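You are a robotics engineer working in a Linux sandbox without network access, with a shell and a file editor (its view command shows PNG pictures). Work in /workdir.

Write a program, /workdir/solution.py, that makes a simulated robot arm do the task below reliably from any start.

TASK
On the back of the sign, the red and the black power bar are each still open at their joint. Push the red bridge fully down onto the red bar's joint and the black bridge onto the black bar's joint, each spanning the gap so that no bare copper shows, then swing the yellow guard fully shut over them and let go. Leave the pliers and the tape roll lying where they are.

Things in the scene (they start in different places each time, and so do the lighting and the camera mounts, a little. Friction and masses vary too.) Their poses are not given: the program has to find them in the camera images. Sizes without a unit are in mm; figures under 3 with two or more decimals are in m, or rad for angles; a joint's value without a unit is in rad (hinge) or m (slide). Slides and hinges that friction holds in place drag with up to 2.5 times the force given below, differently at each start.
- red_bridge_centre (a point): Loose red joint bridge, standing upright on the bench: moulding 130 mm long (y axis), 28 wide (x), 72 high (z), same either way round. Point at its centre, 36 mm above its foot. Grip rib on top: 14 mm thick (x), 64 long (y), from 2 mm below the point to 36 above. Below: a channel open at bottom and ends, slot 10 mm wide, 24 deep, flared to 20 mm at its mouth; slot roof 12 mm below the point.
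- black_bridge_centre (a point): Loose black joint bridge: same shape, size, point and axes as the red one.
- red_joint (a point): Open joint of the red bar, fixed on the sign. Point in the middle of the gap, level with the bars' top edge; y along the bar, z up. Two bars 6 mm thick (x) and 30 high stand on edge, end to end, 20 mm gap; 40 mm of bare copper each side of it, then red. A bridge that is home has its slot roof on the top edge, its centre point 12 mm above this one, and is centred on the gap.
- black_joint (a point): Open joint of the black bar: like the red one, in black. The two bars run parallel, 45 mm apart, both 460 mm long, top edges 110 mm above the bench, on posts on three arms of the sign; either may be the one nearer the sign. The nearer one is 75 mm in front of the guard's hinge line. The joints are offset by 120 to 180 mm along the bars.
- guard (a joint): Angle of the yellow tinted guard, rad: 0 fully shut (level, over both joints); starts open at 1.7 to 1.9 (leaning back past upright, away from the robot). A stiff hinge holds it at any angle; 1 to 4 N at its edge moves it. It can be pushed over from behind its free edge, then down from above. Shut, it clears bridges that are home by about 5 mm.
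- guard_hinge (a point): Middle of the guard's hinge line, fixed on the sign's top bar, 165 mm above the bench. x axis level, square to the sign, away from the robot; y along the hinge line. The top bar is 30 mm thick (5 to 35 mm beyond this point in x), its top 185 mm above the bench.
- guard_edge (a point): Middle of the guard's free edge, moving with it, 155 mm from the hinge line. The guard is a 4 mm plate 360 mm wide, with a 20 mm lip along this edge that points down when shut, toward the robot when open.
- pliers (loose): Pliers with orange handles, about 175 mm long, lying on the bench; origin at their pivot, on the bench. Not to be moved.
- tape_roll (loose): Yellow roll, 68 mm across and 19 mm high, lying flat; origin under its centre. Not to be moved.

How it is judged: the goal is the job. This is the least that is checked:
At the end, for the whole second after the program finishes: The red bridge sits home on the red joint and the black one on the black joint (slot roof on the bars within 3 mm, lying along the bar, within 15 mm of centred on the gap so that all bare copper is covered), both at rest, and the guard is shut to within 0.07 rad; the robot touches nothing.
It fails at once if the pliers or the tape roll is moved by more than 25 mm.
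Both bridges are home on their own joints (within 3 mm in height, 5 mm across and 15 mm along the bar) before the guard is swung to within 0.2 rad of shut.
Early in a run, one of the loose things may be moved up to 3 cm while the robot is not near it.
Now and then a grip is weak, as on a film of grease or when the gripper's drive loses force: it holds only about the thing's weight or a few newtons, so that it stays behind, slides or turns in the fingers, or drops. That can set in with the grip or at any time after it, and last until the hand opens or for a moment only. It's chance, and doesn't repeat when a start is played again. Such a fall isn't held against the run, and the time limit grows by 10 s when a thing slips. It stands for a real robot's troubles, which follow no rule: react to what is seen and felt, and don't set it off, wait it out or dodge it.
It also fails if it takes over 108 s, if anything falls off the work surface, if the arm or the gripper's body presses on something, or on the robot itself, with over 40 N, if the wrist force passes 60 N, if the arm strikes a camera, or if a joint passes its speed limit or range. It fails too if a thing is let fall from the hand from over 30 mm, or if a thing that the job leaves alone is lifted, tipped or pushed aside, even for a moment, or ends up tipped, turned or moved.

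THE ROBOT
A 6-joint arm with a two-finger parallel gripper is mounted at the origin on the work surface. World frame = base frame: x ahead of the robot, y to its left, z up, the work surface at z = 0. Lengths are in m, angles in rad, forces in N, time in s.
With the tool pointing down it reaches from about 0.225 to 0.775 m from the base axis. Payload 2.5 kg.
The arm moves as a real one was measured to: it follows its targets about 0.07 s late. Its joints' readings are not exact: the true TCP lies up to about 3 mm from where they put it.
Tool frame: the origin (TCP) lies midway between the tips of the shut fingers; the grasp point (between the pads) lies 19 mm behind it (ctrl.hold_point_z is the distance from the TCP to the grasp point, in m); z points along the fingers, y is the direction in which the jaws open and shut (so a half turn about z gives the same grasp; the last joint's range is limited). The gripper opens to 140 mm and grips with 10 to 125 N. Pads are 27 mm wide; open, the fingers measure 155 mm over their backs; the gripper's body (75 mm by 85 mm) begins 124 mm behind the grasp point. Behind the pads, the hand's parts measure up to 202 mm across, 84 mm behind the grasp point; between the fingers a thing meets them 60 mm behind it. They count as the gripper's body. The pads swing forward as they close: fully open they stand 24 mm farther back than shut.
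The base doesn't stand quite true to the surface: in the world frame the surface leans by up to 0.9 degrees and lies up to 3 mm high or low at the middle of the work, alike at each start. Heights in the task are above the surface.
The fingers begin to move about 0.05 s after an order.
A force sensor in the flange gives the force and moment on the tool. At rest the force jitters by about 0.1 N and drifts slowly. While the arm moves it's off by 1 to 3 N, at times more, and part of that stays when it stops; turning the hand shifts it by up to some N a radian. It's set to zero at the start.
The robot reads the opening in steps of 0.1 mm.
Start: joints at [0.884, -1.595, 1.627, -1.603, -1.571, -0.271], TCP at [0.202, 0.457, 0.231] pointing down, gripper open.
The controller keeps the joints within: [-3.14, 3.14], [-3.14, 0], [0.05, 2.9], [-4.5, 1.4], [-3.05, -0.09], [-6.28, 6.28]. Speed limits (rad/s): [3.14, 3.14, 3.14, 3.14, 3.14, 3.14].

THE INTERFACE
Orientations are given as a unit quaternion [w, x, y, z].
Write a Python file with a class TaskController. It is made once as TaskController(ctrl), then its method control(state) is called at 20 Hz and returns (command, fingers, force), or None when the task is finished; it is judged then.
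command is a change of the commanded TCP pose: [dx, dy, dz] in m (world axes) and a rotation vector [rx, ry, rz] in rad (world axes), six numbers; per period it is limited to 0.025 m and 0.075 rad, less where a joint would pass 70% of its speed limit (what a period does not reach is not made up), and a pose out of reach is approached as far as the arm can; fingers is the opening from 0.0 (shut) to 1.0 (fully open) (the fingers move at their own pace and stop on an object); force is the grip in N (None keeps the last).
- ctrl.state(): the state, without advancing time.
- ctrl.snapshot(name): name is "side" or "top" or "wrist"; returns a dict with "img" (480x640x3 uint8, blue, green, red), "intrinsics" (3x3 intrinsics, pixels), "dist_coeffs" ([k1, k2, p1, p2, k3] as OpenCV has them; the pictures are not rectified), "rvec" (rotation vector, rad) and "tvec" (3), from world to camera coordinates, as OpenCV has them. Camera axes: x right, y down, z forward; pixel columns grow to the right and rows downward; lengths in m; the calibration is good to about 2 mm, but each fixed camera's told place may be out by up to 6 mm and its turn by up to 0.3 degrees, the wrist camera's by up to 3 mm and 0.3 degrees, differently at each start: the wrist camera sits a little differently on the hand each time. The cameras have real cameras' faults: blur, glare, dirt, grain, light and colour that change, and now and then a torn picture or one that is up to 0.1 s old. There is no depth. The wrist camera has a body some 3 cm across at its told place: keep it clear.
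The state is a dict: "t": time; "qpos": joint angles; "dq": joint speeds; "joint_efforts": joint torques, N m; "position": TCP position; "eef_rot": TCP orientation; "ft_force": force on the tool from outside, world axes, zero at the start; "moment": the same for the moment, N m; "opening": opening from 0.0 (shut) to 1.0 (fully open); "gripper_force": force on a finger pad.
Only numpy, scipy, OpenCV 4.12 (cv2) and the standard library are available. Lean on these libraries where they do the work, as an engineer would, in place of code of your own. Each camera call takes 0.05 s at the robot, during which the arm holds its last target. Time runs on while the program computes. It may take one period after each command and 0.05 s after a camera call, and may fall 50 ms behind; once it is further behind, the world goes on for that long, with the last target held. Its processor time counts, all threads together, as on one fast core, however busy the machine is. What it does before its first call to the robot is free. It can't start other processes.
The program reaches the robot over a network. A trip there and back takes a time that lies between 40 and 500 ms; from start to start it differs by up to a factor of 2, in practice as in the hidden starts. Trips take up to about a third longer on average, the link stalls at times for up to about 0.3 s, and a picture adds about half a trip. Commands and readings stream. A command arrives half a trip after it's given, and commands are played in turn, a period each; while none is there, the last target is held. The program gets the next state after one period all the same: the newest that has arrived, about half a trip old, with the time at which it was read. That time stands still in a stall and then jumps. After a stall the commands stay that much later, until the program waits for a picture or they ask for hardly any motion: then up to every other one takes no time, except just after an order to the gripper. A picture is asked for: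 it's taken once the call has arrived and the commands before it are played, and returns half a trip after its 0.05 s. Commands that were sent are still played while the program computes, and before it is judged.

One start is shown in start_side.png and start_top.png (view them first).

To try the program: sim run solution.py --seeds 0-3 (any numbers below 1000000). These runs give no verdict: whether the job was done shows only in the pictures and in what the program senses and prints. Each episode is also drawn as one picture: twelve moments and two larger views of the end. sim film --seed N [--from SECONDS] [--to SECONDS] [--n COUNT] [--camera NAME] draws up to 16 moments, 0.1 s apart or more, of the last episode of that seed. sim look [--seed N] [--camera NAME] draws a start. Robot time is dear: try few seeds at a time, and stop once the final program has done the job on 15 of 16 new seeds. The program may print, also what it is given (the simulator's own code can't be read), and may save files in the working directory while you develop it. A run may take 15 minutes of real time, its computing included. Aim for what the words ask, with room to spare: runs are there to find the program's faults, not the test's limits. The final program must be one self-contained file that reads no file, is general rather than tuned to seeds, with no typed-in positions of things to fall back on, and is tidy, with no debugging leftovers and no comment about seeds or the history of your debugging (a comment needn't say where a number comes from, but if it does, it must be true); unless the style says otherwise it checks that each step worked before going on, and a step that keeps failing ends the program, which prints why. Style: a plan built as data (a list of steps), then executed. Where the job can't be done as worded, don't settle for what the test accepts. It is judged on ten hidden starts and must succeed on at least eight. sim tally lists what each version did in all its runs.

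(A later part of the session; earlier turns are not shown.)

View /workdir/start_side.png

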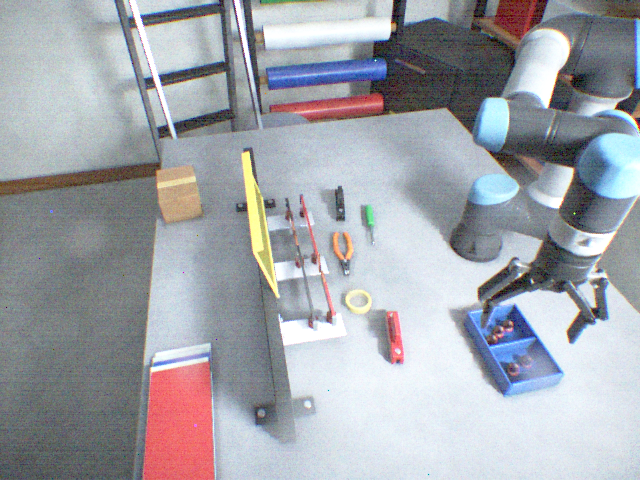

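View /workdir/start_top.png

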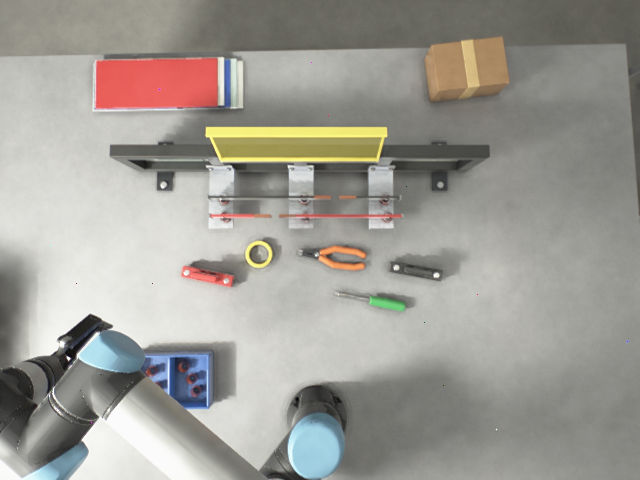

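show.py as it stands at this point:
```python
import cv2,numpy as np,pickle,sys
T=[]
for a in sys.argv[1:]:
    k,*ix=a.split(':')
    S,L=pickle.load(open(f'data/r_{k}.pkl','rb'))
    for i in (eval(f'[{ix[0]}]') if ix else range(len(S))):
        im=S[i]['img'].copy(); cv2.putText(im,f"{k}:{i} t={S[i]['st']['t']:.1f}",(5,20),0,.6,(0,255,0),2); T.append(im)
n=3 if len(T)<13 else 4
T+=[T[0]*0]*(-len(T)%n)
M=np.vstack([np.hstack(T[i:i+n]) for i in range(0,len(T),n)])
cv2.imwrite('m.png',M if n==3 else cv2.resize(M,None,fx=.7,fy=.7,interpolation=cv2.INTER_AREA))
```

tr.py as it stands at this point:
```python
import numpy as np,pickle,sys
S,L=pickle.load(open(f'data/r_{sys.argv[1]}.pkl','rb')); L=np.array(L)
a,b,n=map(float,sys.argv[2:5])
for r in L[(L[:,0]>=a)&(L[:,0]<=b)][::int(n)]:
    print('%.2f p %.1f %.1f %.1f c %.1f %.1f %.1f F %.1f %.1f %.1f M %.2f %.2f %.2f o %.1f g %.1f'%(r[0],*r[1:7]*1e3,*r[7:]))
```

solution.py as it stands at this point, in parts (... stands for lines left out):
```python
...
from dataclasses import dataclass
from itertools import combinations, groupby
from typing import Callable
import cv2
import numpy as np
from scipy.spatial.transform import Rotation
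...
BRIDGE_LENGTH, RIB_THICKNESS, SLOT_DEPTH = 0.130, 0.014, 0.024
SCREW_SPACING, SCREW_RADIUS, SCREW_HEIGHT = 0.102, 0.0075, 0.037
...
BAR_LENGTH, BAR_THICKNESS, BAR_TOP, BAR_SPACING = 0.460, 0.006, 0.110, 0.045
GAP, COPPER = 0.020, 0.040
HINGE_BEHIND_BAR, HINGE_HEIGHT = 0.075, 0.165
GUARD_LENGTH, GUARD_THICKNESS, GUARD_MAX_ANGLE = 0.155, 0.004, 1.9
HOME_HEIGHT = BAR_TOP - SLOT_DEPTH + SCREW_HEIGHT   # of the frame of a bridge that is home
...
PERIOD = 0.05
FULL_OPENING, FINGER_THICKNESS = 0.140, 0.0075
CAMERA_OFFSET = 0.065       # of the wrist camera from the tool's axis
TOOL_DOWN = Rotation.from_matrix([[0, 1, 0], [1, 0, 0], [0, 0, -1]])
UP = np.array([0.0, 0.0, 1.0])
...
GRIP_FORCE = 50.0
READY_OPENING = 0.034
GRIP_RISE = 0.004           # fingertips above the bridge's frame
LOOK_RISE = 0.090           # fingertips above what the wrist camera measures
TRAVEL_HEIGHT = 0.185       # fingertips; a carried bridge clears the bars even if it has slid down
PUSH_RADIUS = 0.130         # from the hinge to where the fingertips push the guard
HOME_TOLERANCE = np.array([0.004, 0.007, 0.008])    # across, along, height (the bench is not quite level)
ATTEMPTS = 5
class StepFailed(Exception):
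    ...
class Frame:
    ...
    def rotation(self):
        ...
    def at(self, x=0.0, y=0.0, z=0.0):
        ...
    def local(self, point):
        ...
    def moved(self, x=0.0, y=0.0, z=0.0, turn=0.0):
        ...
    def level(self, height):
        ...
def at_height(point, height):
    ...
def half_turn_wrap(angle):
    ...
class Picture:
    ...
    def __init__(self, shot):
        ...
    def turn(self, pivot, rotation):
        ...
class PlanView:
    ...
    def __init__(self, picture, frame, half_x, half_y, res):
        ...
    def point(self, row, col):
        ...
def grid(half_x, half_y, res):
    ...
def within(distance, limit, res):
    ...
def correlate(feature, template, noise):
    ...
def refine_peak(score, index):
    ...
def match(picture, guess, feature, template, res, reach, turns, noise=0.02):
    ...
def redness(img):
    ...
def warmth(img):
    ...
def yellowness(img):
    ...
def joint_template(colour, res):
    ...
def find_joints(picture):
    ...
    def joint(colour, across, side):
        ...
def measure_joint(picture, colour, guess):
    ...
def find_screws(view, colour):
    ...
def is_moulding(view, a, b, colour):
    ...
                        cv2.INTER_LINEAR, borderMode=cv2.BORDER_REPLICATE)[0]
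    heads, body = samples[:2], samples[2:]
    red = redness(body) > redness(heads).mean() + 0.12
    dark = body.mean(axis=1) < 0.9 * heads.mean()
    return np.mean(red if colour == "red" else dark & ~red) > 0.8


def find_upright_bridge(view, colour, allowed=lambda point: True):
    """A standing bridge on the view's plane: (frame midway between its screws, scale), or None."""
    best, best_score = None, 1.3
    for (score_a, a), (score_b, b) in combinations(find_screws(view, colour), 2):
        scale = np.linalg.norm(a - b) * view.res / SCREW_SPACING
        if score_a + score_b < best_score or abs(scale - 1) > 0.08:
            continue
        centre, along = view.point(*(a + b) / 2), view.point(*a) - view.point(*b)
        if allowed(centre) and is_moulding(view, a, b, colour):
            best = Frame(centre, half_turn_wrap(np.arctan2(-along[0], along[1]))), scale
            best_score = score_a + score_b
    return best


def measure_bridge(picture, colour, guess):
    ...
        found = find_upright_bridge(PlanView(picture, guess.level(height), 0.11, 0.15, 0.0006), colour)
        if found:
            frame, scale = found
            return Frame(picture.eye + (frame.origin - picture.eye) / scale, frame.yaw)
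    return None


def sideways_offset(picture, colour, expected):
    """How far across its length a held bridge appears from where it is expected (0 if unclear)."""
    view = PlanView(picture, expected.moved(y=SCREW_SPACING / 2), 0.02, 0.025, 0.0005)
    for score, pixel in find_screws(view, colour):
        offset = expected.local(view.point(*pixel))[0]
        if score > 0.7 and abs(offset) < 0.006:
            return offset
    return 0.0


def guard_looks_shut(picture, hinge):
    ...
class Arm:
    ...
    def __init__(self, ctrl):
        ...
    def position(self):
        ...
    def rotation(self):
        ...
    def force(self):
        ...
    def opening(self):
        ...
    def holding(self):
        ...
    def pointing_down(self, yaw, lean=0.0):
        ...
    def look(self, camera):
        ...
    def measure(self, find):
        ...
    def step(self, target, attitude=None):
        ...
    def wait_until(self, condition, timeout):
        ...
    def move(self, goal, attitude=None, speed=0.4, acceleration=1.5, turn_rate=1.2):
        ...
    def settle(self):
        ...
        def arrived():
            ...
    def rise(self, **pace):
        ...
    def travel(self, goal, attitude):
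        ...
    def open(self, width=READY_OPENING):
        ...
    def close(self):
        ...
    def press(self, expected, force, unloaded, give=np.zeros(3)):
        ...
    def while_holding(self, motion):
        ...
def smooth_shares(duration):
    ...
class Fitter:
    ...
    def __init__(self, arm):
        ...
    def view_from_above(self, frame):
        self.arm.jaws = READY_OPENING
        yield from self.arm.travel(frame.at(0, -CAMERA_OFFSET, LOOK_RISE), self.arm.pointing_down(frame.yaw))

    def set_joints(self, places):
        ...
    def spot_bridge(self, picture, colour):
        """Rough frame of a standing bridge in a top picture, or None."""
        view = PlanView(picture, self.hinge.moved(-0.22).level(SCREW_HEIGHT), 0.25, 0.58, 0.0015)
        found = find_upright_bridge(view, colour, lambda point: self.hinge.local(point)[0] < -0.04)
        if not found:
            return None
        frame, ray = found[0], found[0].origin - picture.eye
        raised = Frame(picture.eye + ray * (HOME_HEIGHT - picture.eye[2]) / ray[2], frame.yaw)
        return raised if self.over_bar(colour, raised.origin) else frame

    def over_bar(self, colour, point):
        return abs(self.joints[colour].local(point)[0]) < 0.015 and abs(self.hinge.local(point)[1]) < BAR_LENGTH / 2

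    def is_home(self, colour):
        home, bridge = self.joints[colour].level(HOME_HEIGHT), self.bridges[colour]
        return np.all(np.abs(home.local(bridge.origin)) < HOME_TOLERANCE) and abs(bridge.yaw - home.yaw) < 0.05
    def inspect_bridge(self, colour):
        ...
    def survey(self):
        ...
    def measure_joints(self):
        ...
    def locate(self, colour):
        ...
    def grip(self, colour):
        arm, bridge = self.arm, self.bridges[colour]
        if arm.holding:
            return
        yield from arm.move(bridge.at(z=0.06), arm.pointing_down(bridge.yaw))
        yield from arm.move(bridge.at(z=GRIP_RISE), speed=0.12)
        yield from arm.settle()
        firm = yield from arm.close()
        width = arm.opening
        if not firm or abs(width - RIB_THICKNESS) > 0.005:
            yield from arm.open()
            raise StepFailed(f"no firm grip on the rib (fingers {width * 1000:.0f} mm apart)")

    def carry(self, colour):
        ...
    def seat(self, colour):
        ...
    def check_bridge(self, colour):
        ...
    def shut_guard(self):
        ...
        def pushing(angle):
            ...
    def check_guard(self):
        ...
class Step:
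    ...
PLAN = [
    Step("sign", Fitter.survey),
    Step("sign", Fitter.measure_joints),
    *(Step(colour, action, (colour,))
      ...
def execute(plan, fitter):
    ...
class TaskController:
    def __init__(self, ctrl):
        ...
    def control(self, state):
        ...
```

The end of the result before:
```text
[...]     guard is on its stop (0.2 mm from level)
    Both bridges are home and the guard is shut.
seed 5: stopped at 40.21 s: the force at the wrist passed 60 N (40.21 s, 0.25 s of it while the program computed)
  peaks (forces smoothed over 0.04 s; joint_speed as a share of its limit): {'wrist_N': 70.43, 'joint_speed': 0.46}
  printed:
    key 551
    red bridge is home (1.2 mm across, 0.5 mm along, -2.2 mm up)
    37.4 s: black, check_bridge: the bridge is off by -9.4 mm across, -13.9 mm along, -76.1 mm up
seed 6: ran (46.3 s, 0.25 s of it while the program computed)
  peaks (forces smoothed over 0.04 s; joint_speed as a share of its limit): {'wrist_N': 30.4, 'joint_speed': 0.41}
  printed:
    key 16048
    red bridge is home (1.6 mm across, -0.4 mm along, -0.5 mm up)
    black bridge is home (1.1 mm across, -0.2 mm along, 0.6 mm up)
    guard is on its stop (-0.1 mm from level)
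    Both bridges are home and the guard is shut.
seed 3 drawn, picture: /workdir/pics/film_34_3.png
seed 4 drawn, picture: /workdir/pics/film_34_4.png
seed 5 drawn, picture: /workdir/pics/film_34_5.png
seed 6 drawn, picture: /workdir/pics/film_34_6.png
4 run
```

```bash
cd /workdir; python3 show.py 551:-6,-4,-3,-2,-1 7700:14,15,16,17
```

View /workdir/m.png

```text
Traceback (most recent call last):
  File "/workdir/show.py", line 7, in <module>
    im=S[i]['img'].copy(); cv2.putText(im,f"{k}:{i} t={S[i]['st']['t']:.1f}",(5,20),0,.6,(0,255,0),2); T.append(im)
       ~^^^
IndexError: list index out of range
```

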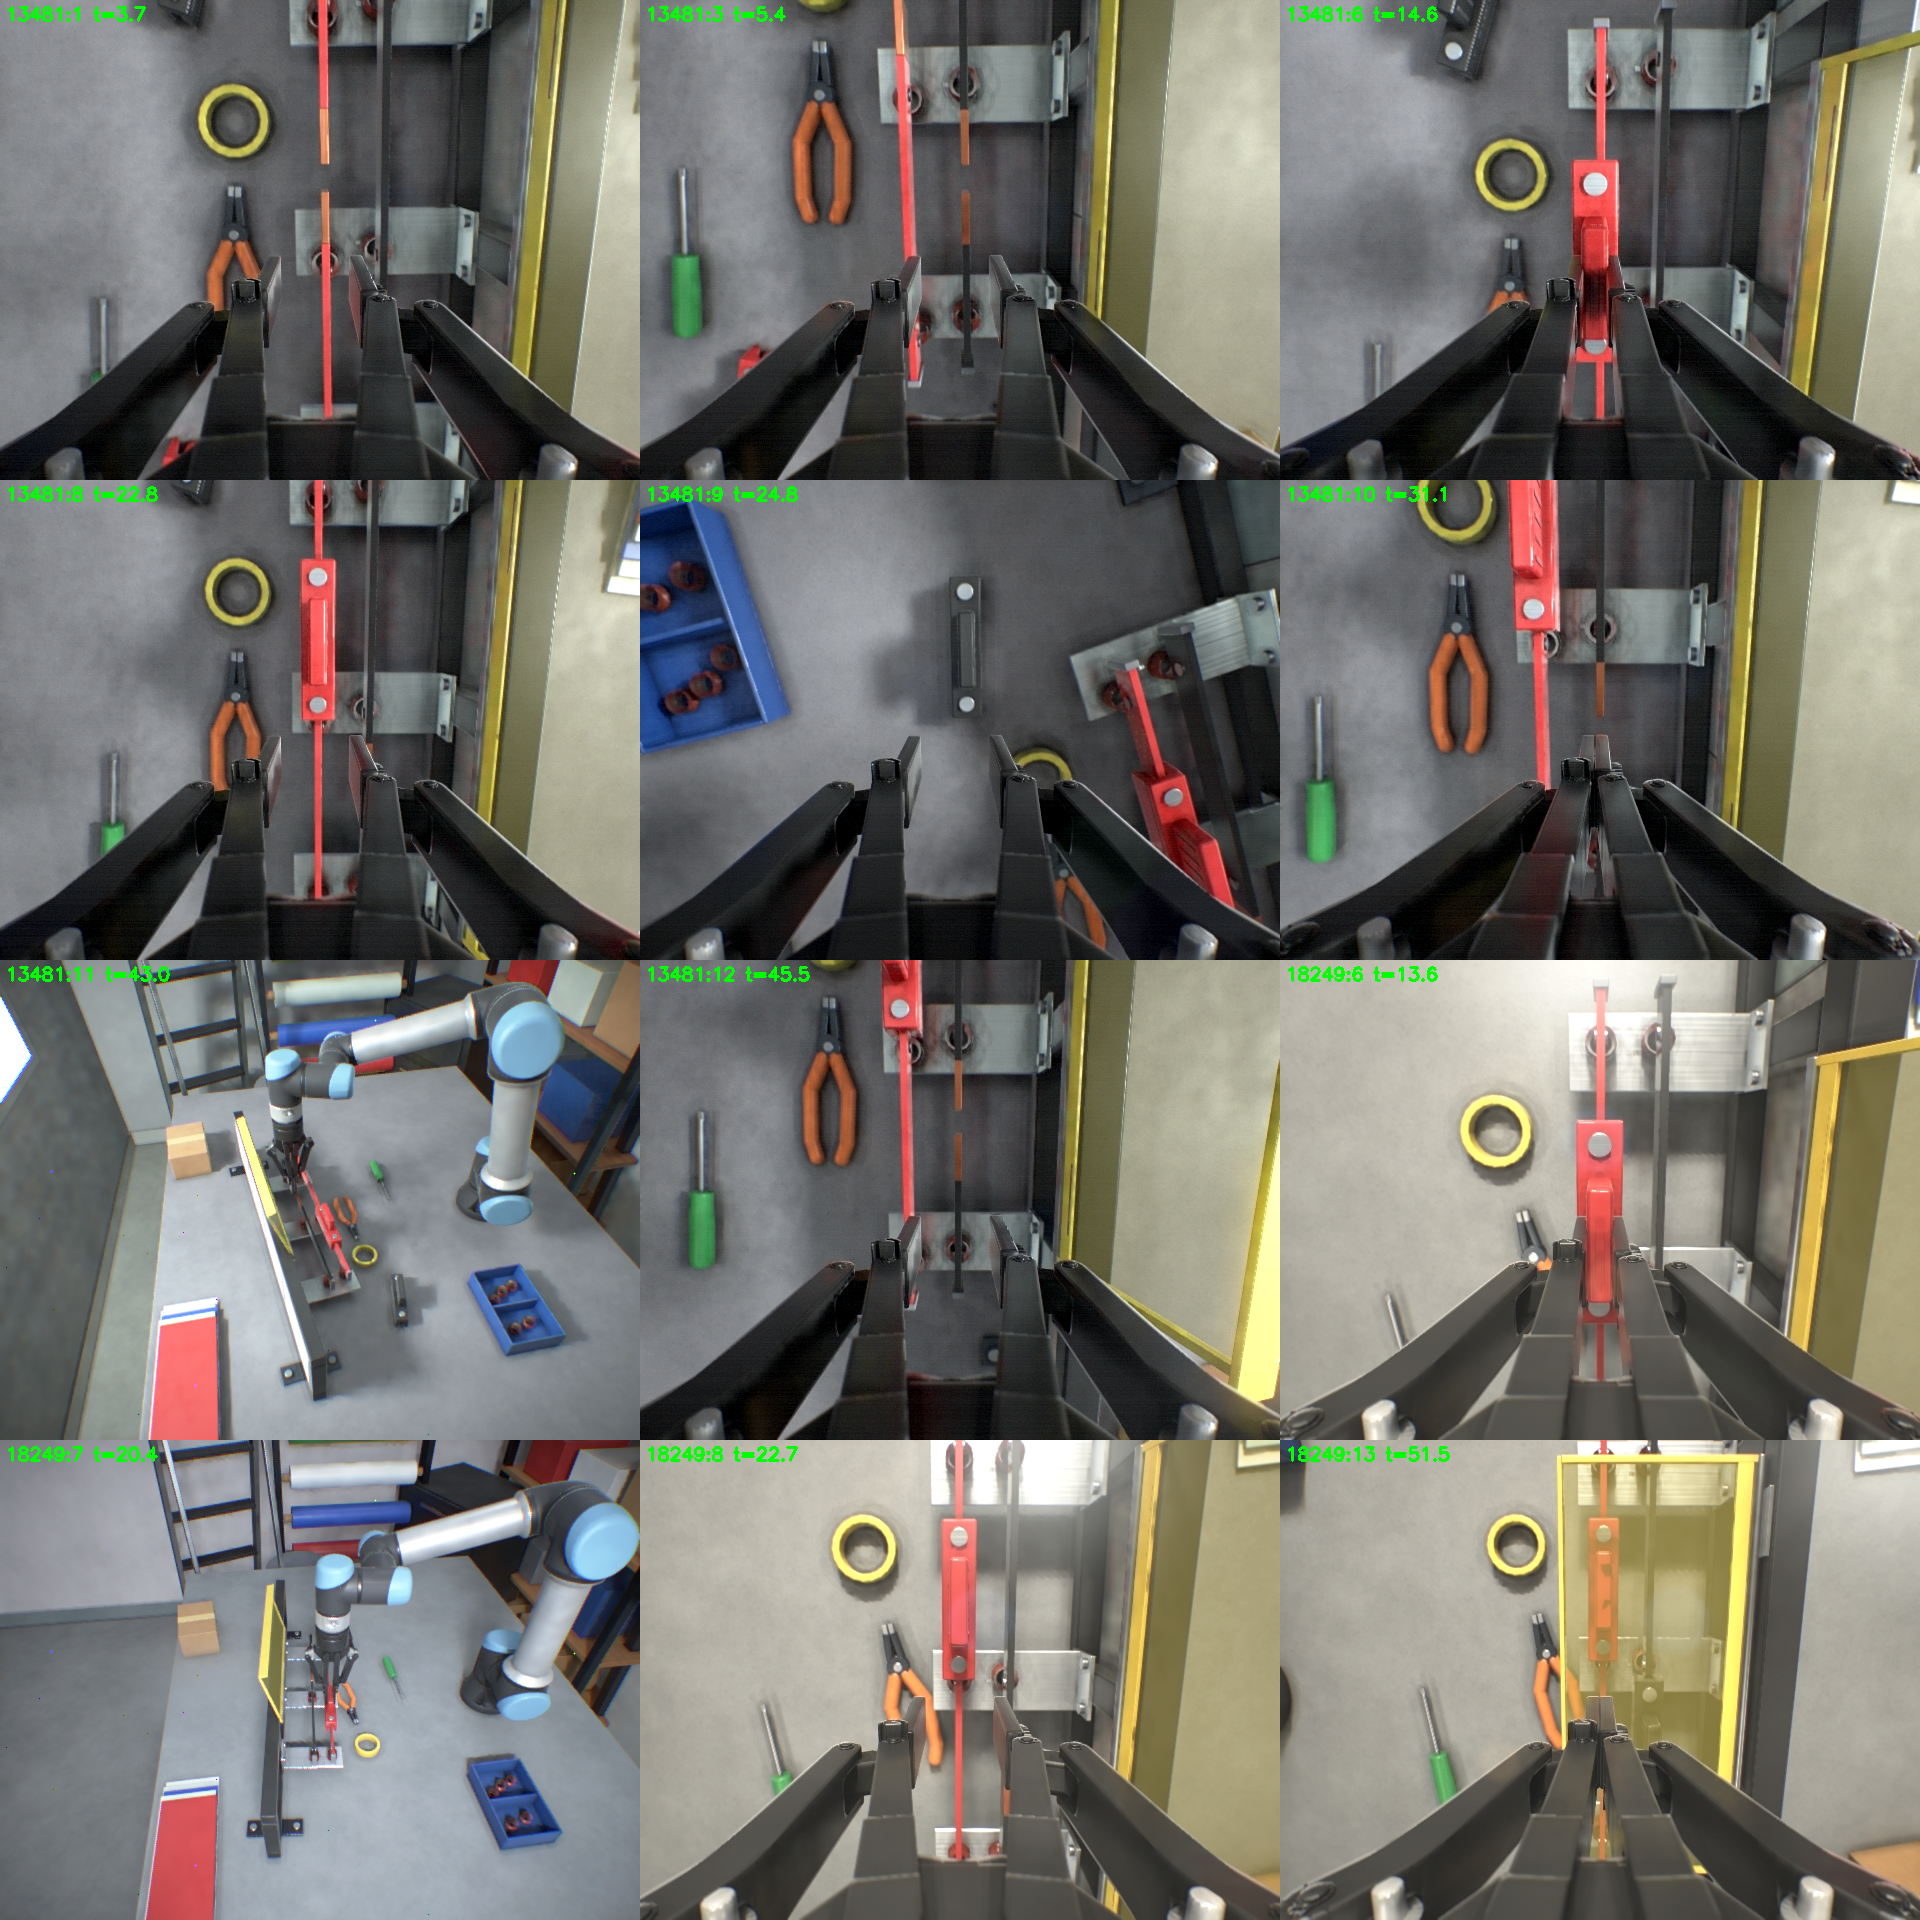

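```bash
cd /workdir; cat > t4.py <<'E'
from solution import *
import pickle
np.set_printoptions(precision=4,suppress=True)
T=[]
for k,ix in ((7700,((10,'red'),(12,'red'),(-2,'black'))),(5588,((8,'red'),(-2,'black'))),(16048,((8,'red'),(-2,'black')))):
  S,L=pickle.load(open(f'data/r_{k}.pkl','rb'))
  for i,c in ix:
    P=Picture(S[i])
    for h in (SCREW_HEIGHT,HOME_HEIGHT):
        V=PlanView(P,Frame(at_height(P.eye,h)),.11,.15,.0006); im=V.img.astype('uint8')
        for s,p in find_screws(V,c):
            q=tuple(int(v) for v in p[::-1]); cv2.circle(im,q,13,(0,255,0)); cv2.putText(im,'%.2f'%s,(q[0]+12,q[1]-12),0,.45,(0,255,255))
        T.append(im)
T+=[T[0]*0]*(-len(T)%4)
cv2.imwrite('m.png',np.vstack([np.hstack(T[i:i+4]) for i in range(0,len(T),4)]))
E
python3 t4.py; python3 tr.py 7700 9.6 11.6 2
```

View /workdir/m.png

```text
9.64 p 383.6 290.9 66.1 c 383.5 290.9 38.3 F 5.5 -1.6 1.3 M -0.07 -0.17 0.01 o 34.0 g 0.0
9.74 p 383.5 290.9 54.4 c 383.5 290.9 37.5 F 4.1 -2.8 0.6 M -0.07 -0.13 -0.00 o 34.0 g 0.0
9.82 p 383.4 290.9 46.1 c 383.5 290.9 37.5 F 4.4 -2.6 -0.0 M -0.06 -0.14 0.00 o 34.0 g 0.0
9.94 p 383.3 290.8 38.8 c 383.5 290.9 37.5 F 4.1 -1.4 0.2 M -0.05 -0.15 0.01 o 34.0 g 0.0
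10.03 p 383.3 290.8 37.4 c 383.5 290.9 37.5 F 4.0 -1.5 -0.1 M -0.06 -0.13 0.01 o 34.0 g 0.0
10.15 p 383.5 290.9 37.4 c 383.5 290.9 37.5 F 3.7 -1.6 0.2 M -0.05 -0.12 0.00 o 34.0 g 0.0
10.25 p 383.5 290.9 37.5 c 383.5 290.9 37.5 F 3.9 -1.5 0.3 M -0.04 -0.13 0.01 o 34.0 g 0.0
10.33 p 383.5 290.9 37.5 c 383.5 290.9 37.5 F 3.4 -1.8 0.4 M -0.06 -0.12 0.00 o 24.0 g 0.0
10.43 p 383.7 291.0 37.7 c 383.5 290.9 40.9 F 3.7 -1.8 2.7 M -0.06 -0.18 0.00 o 12.5 g 50.7
10.54 p 383.7 291.0 37.7 c 383.5 290.9 50.3 F 3.7 -1.9 3.5 M -0.04 -0.12 0.01 o 12.5 g 50.8
10.64 p 383.6 290.9 37.8 c 383.5 290.9 64.4 F 3.8 -2.0 -1.5 M -0.08 -0.10 0.01 o 12.4 g 50.3
10.73 p 383.2 290.8 40.3 c 383.5 290.9 81.8 F 3.7 -2.5 -3.1 M -0.07 -0.10 -0.00 o 12.4 g 50.3
10.84 p 383.2 290.8 49.8 c 383.5 290.9 101.2 F 3.8 -2.4 -2.7 M -0.06 -0.12 -0.00 o 12.4 g 50.3
10.93 p 383.4 290.9 61.9 c 383.5 290.9 121.3 F 4.6 -0.9 -2.9 M -0.03 -0.16 0.01 o 12.4 g 50.3
11.05 p 383.3 290.8 80.8 c 383.5 290.9 140.7 F 3.4 -0.7 -1.6 M -0.08 -0.07 0.01 o 12.4 g 50.2
11.14 p 383.4 290.9 98.5 c 383.5 290.9 158.1 F 4.6 -1.8 -1.3 M -0.07 -0.14 0.01 o 13.4 g 16.6
11.23 p 383.5 290.9 116.8 c 383.5 290.9 172.1 F 3.4 -1.5 -1.3 M -0.05 -0.11 0.01 o 13.6 g 12.7
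11.32 p 383.5 290.9 133.3 c 383.5 290.9 181.6 F 3.4 -1.6 -1.8 M -0.05 -0.10 0.01 o 13.6 g 7.3
11.41 p 383.6 291.0 150.2 c 383.5 290.9 184.1 F 3.7 -1.0 -1.2 M -0.04 -0.11 0.01 o 0.1 g 0.0
11.53 p 383.6 291.0 168.2 c 383.4 290.0 185.0 F 3.8 -1.8 -1.3 M -0.05 -0.09 -0.00 o 0.0 g 0.0
```

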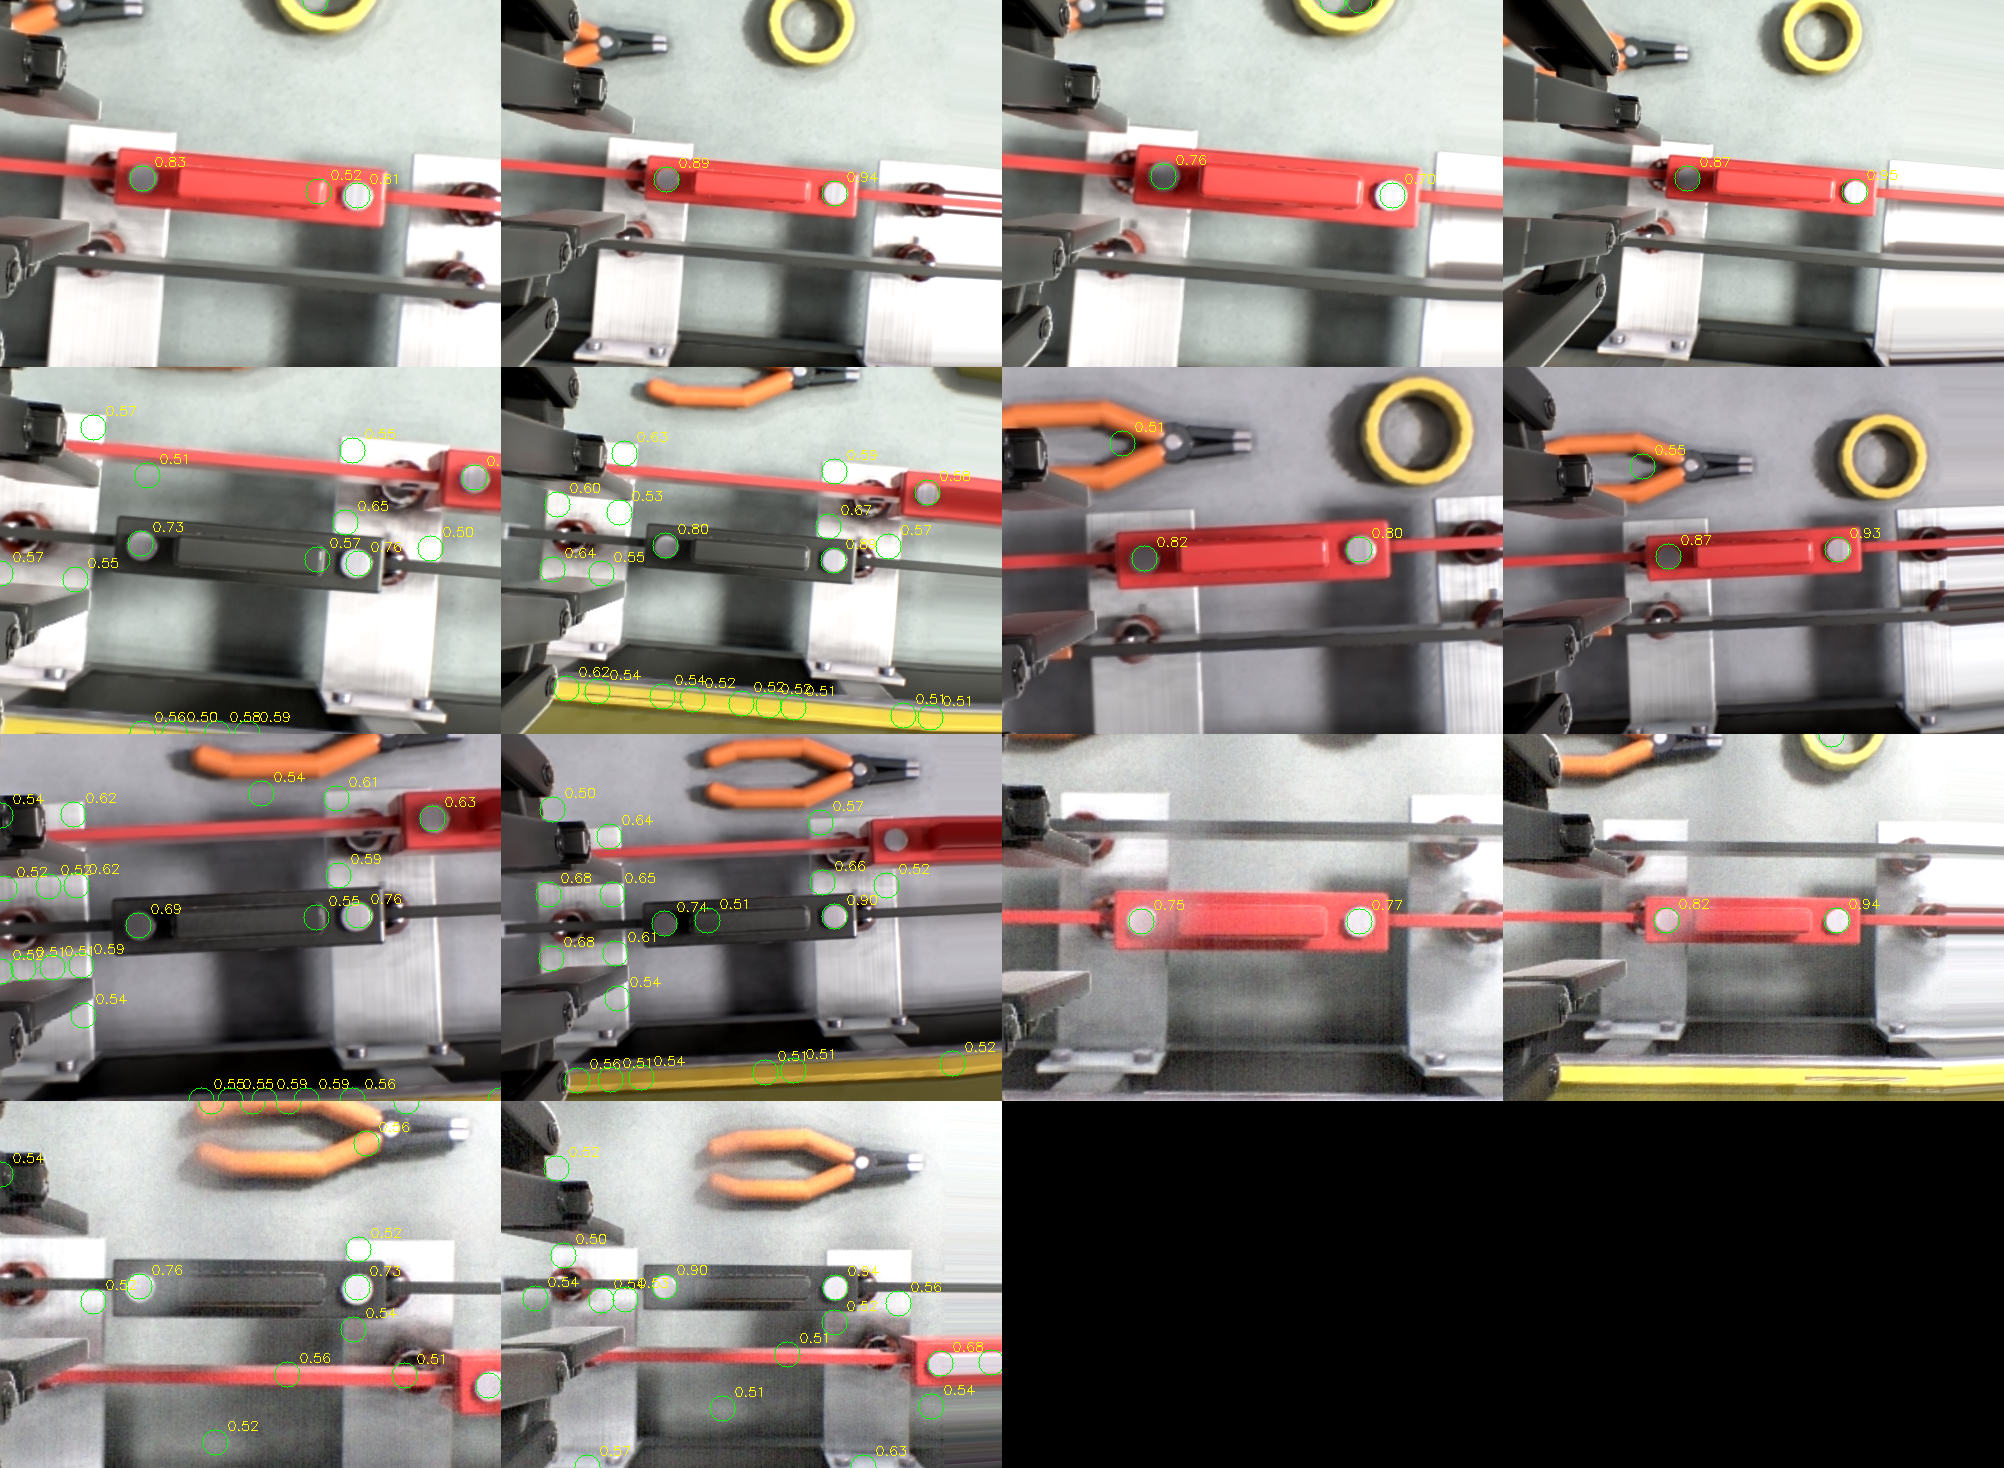

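```bash
cd /workdir; python3 - <<'E'
s=open('solution.py').read()
a=s.index("def find_upright_bridge"); b=s.index("def sideways_offset")
s=s[:a]+'''def find_upright_bridges(view, colour):
    """Standing bridges near the view's plane: (score, frame between the screws, apparent scale)."""
    for (score_a, a), (score_b, b) in combinations(find_screws(view, colour), 2):
        score, scale = (score_a + score_b) / 2, np.linalg.norm(a - b) * view.res / SCREW_SPACING
        if score > 0.72 and abs(scale - 1) < 0.1 and is_moulding(view, a, b, colour):
            along = view.point(*a) - view.point(*b)
            yield score, Frame(view.point(*(a + b) / 2), half_turn_wrap(np.arctan2(-along[0], along[1]))), scale


def best_of(scored):
    """The frame of the highest of some (score, frame) pairs, or None."""
    return max(scored, key=lambda pair: pair[0], default=(0, None))[1]


def measure_bridge(picture, colour, guess):
    """Exact frame of a bridge standing on the bench or on a bar, or None.

    The apparent spacing of its screw heads gives its height.
    """
    found = []
    for height in (SCREW_HEIGHT, HOME_HEIGHT):
        view = PlanView(picture, guess.level(height), 0.11, 0.15, 0.0006)
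        for score, frame, scale in find_upright_bridges(view, colour):
            if abs(scale - 1) < 0.05:
                found.append((score, Frame(picture.eye + (frame.origin - picture.eye) / scale, frame.yaw)))
    return best_of(found)


'''+s[b:]
a=s.index("        found = find_upright_bridge(view, colour, lambda"); b=s.index("        raised = Frame(")
s=s[:a]+'''        frame = best_of((score, frame) for score, frame, _ in find_upright_bridges(view, colour)
                        if self.hinge.local(frame.origin)[0] < -0.04)
        if not frame:
            return None
        ray = frame.origin - picture.eye
'''+s[b:]
s=s.replace('''        yield from self.arm.travel(frame.at(0, -CAMERA_OFFSET, LOOK_RISE), self.arm.pointing_down(frame.yaw))
''','''        place = frame.at(0, -CAMERA_OFFSET, LOOK_RISE)
        if self.near_bars(place, 0.05):
            place[2] = max(place[2], TRAVEL_HEIGHT)
        yield from self.arm.travel(place, self.arm.pointing_down(frame.yaw))
''')
s=s.replace('''    def over_bar(self''','''    def near_bars(self, point, margin):
        """Whether a point is within a margin of the bars or of the sign itself, seen from above."""
        x, y, _ = self.hinge.local(point)
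        return x > -margin - (HINGE_BEHIND_BAR + BAR_SPACING if abs(y) < BAR_LENGTH / 2 + margin else 0.02)

    def over_bar(self''')
s=s.replace('''            return
        yield from arm.move(bridge.at(z=0.06)''','''            return
        if bridge.origin[2] < BAR_TOP and self.near_bars(bridge.origin, 0.03):
            raise StepFailed("the bridge stands too close to the bars for the fingers")
        yield from arm.move(at_height(bridge.origin, arm.target[2])''')
open('solution.py','w').write(s)
E
cat > log.py <<'E'

import pickle as _pk, traceback as _tb
np.set_printoptions(precision=4,suppress=True,linewidth=200)
_TC=TaskController
class _C:
    def __init__(s,c): s.c=c; s.f=None; s.hold_point_z=c.hold_point_z
    def state(s): return s.c.state()
    def put(s,o):
        if s.f: _pk.dump(o,s.f); s.f.flush()
    def snapshot(s,n):
        d=s.c.snapshot(n)
        if not s.f:
            k=int(abs(d['tvec'][0])*1e6); print('key',k); s.f=open(f'data/s_{k}.pkl','wb')
        s.put(dict(d,name=n,st=s.c.state())); return d
class TaskController(_TC):
    def __init__(s,c):
        s._c=_C(c); super().__init__(s._c)
    def control(s,st):
        try: r=super().control(st)
        except Exception: print(_tb.format_exc()); r=None
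        s._c.put(np.r_[st['t'],st['position'],s.arm.target,st['ft_force'],st['moment'],st['opening']*140,st['gripper_force']])
        return r
E
cat > ld.py <<'E'
import pickle,numpy as np
def load(k):
    S,L=[],[]; f=open(f'data/s_{k}.pkl','rb')
    while 1:
        try:o=pickle.load(f)
        except Exception: break
        (S if isinstance(o,dict) else L).append(o)
    return S,np.array(L)
E
sed -i "s/pickle.load(open(f'data\/r_{k}.pkl','rb'))/__import__('ld').load(k)/" show.py
sed -i "s/pickle.load(open(f'data\/r_{sys.argv\[1\]}.pkl','rb'))/__import__('ld').load(sys.argv[1])/" tr.py
cat solution.py log.py > dev.py; sim run dev.py --seeds 5,7-11 | grep -v drawn
```

```text
seed 5: ran (50.0 s, 0.27 s of it while the program computed)
  peaks (forces smoothed over 0.04 s; joint_speed as a share of its limit): {'wrist_N': 31.25, 'joint_speed': 0.39}
  printed:
    key 551
    red bridge is home (1.2 mm across, 0.5 mm along, -2.4 mm up)
    black bridge is home (1.5 mm across, -0.8 mm along, -1.5 mm up)
    guard is on its stop (0.3 mm from level)
    Both bridges are home and the guard is shut.
seed 7: ran (50.1 s, 0.26 s of it while the program computed)
  peaks (forces smoothed over 0.04 s; joint_speed as a share of its limit): {'wrist_N': 29.79, 'joint_speed': 0.37}
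  printed:
    key 1675
    red bridge is home (1.9 mm across, 0.2 mm along, -1.0 mm up)
    black bridge is home (1.4 mm across, 0.1 mm along, 0.6 mm up)
    guard is on its stop (0.4 mm from level)
    Both bridges are home and the guard is shut.
seed 8: ran (53.68 s, 0.25 s of it while the program computed)
  peaks (forces smoothed over 0.04 s; joint_speed as a share of its limit): {'wrist_N': 30.79, 'joint_speed': 0.42}
  printed:
    key 33451
    red bridge is home (1.7 mm across, -0.2 mm along, -0.9 mm up)
    black bridge is home (1.2 mm across, -0.3 mm along, 0.5 mm up)
    guard is on its stop (0.2 mm from level)
    Both bridges are home and the guard is shut.
seed 9: ran (62.48 s, 0.25 s of it while the program computed)
  peaks (forces smoothed over 0.04 s; joint_speed as a share of its limit): {'wrist_N': 31.3, 'joint_speed': 0.4}
  printed:
    key 11177
    red bridge is home (1.4 mm across, -0.0 mm along, -1.1 mm up)
    28.5 s: black, carry: the bridge slipped out of the fingers
    34.0 s: black, carry: the bridge slipped out of the fingers
    black bridge is home (1.3 mm across, -0.0 mm along, 0.2 mm up)
    guard is on its stop (-0.0 mm from level)
    Both bridges are home and the guard is shut.
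seed 10: ran (47.45 s, 0.25 s of it while the program computed)
  peaks (forces smoothed over 0.04 s; joint_speed as a share of its limit): {'wrist_N': 29.66, 'joint_speed': 0.42}
  printed:
    key 23935
    red bridge is home (1.8 mm across, -0.2 mm along, -3.2 mm up)
    black bridge is home (1.0 mm across, -0.3 mm along, -2.2 mm up)
    guard is on its stop (0.0 mm from level)
    Both bridges are home and the guard is shut.
seed 11: ran (48.37 s, 0.26 s of it while the program computed)
  peaks (forces smoothed over 0.04 s; joint_speed as a share of its limit): {'wrist_N': 34.75, 'joint_speed': 0.4}
  printed:
    key 16212
    red bridge is home (1.6 mm across, -0.4 mm along, -3.0 mm up)
    black bridge is home (1.7 mm across, -0.0 mm along, -1.4 mm up)
    guard is on its stop (0.1 mm from level)
    Both bridges are home and the guard is shut.
6 run
```

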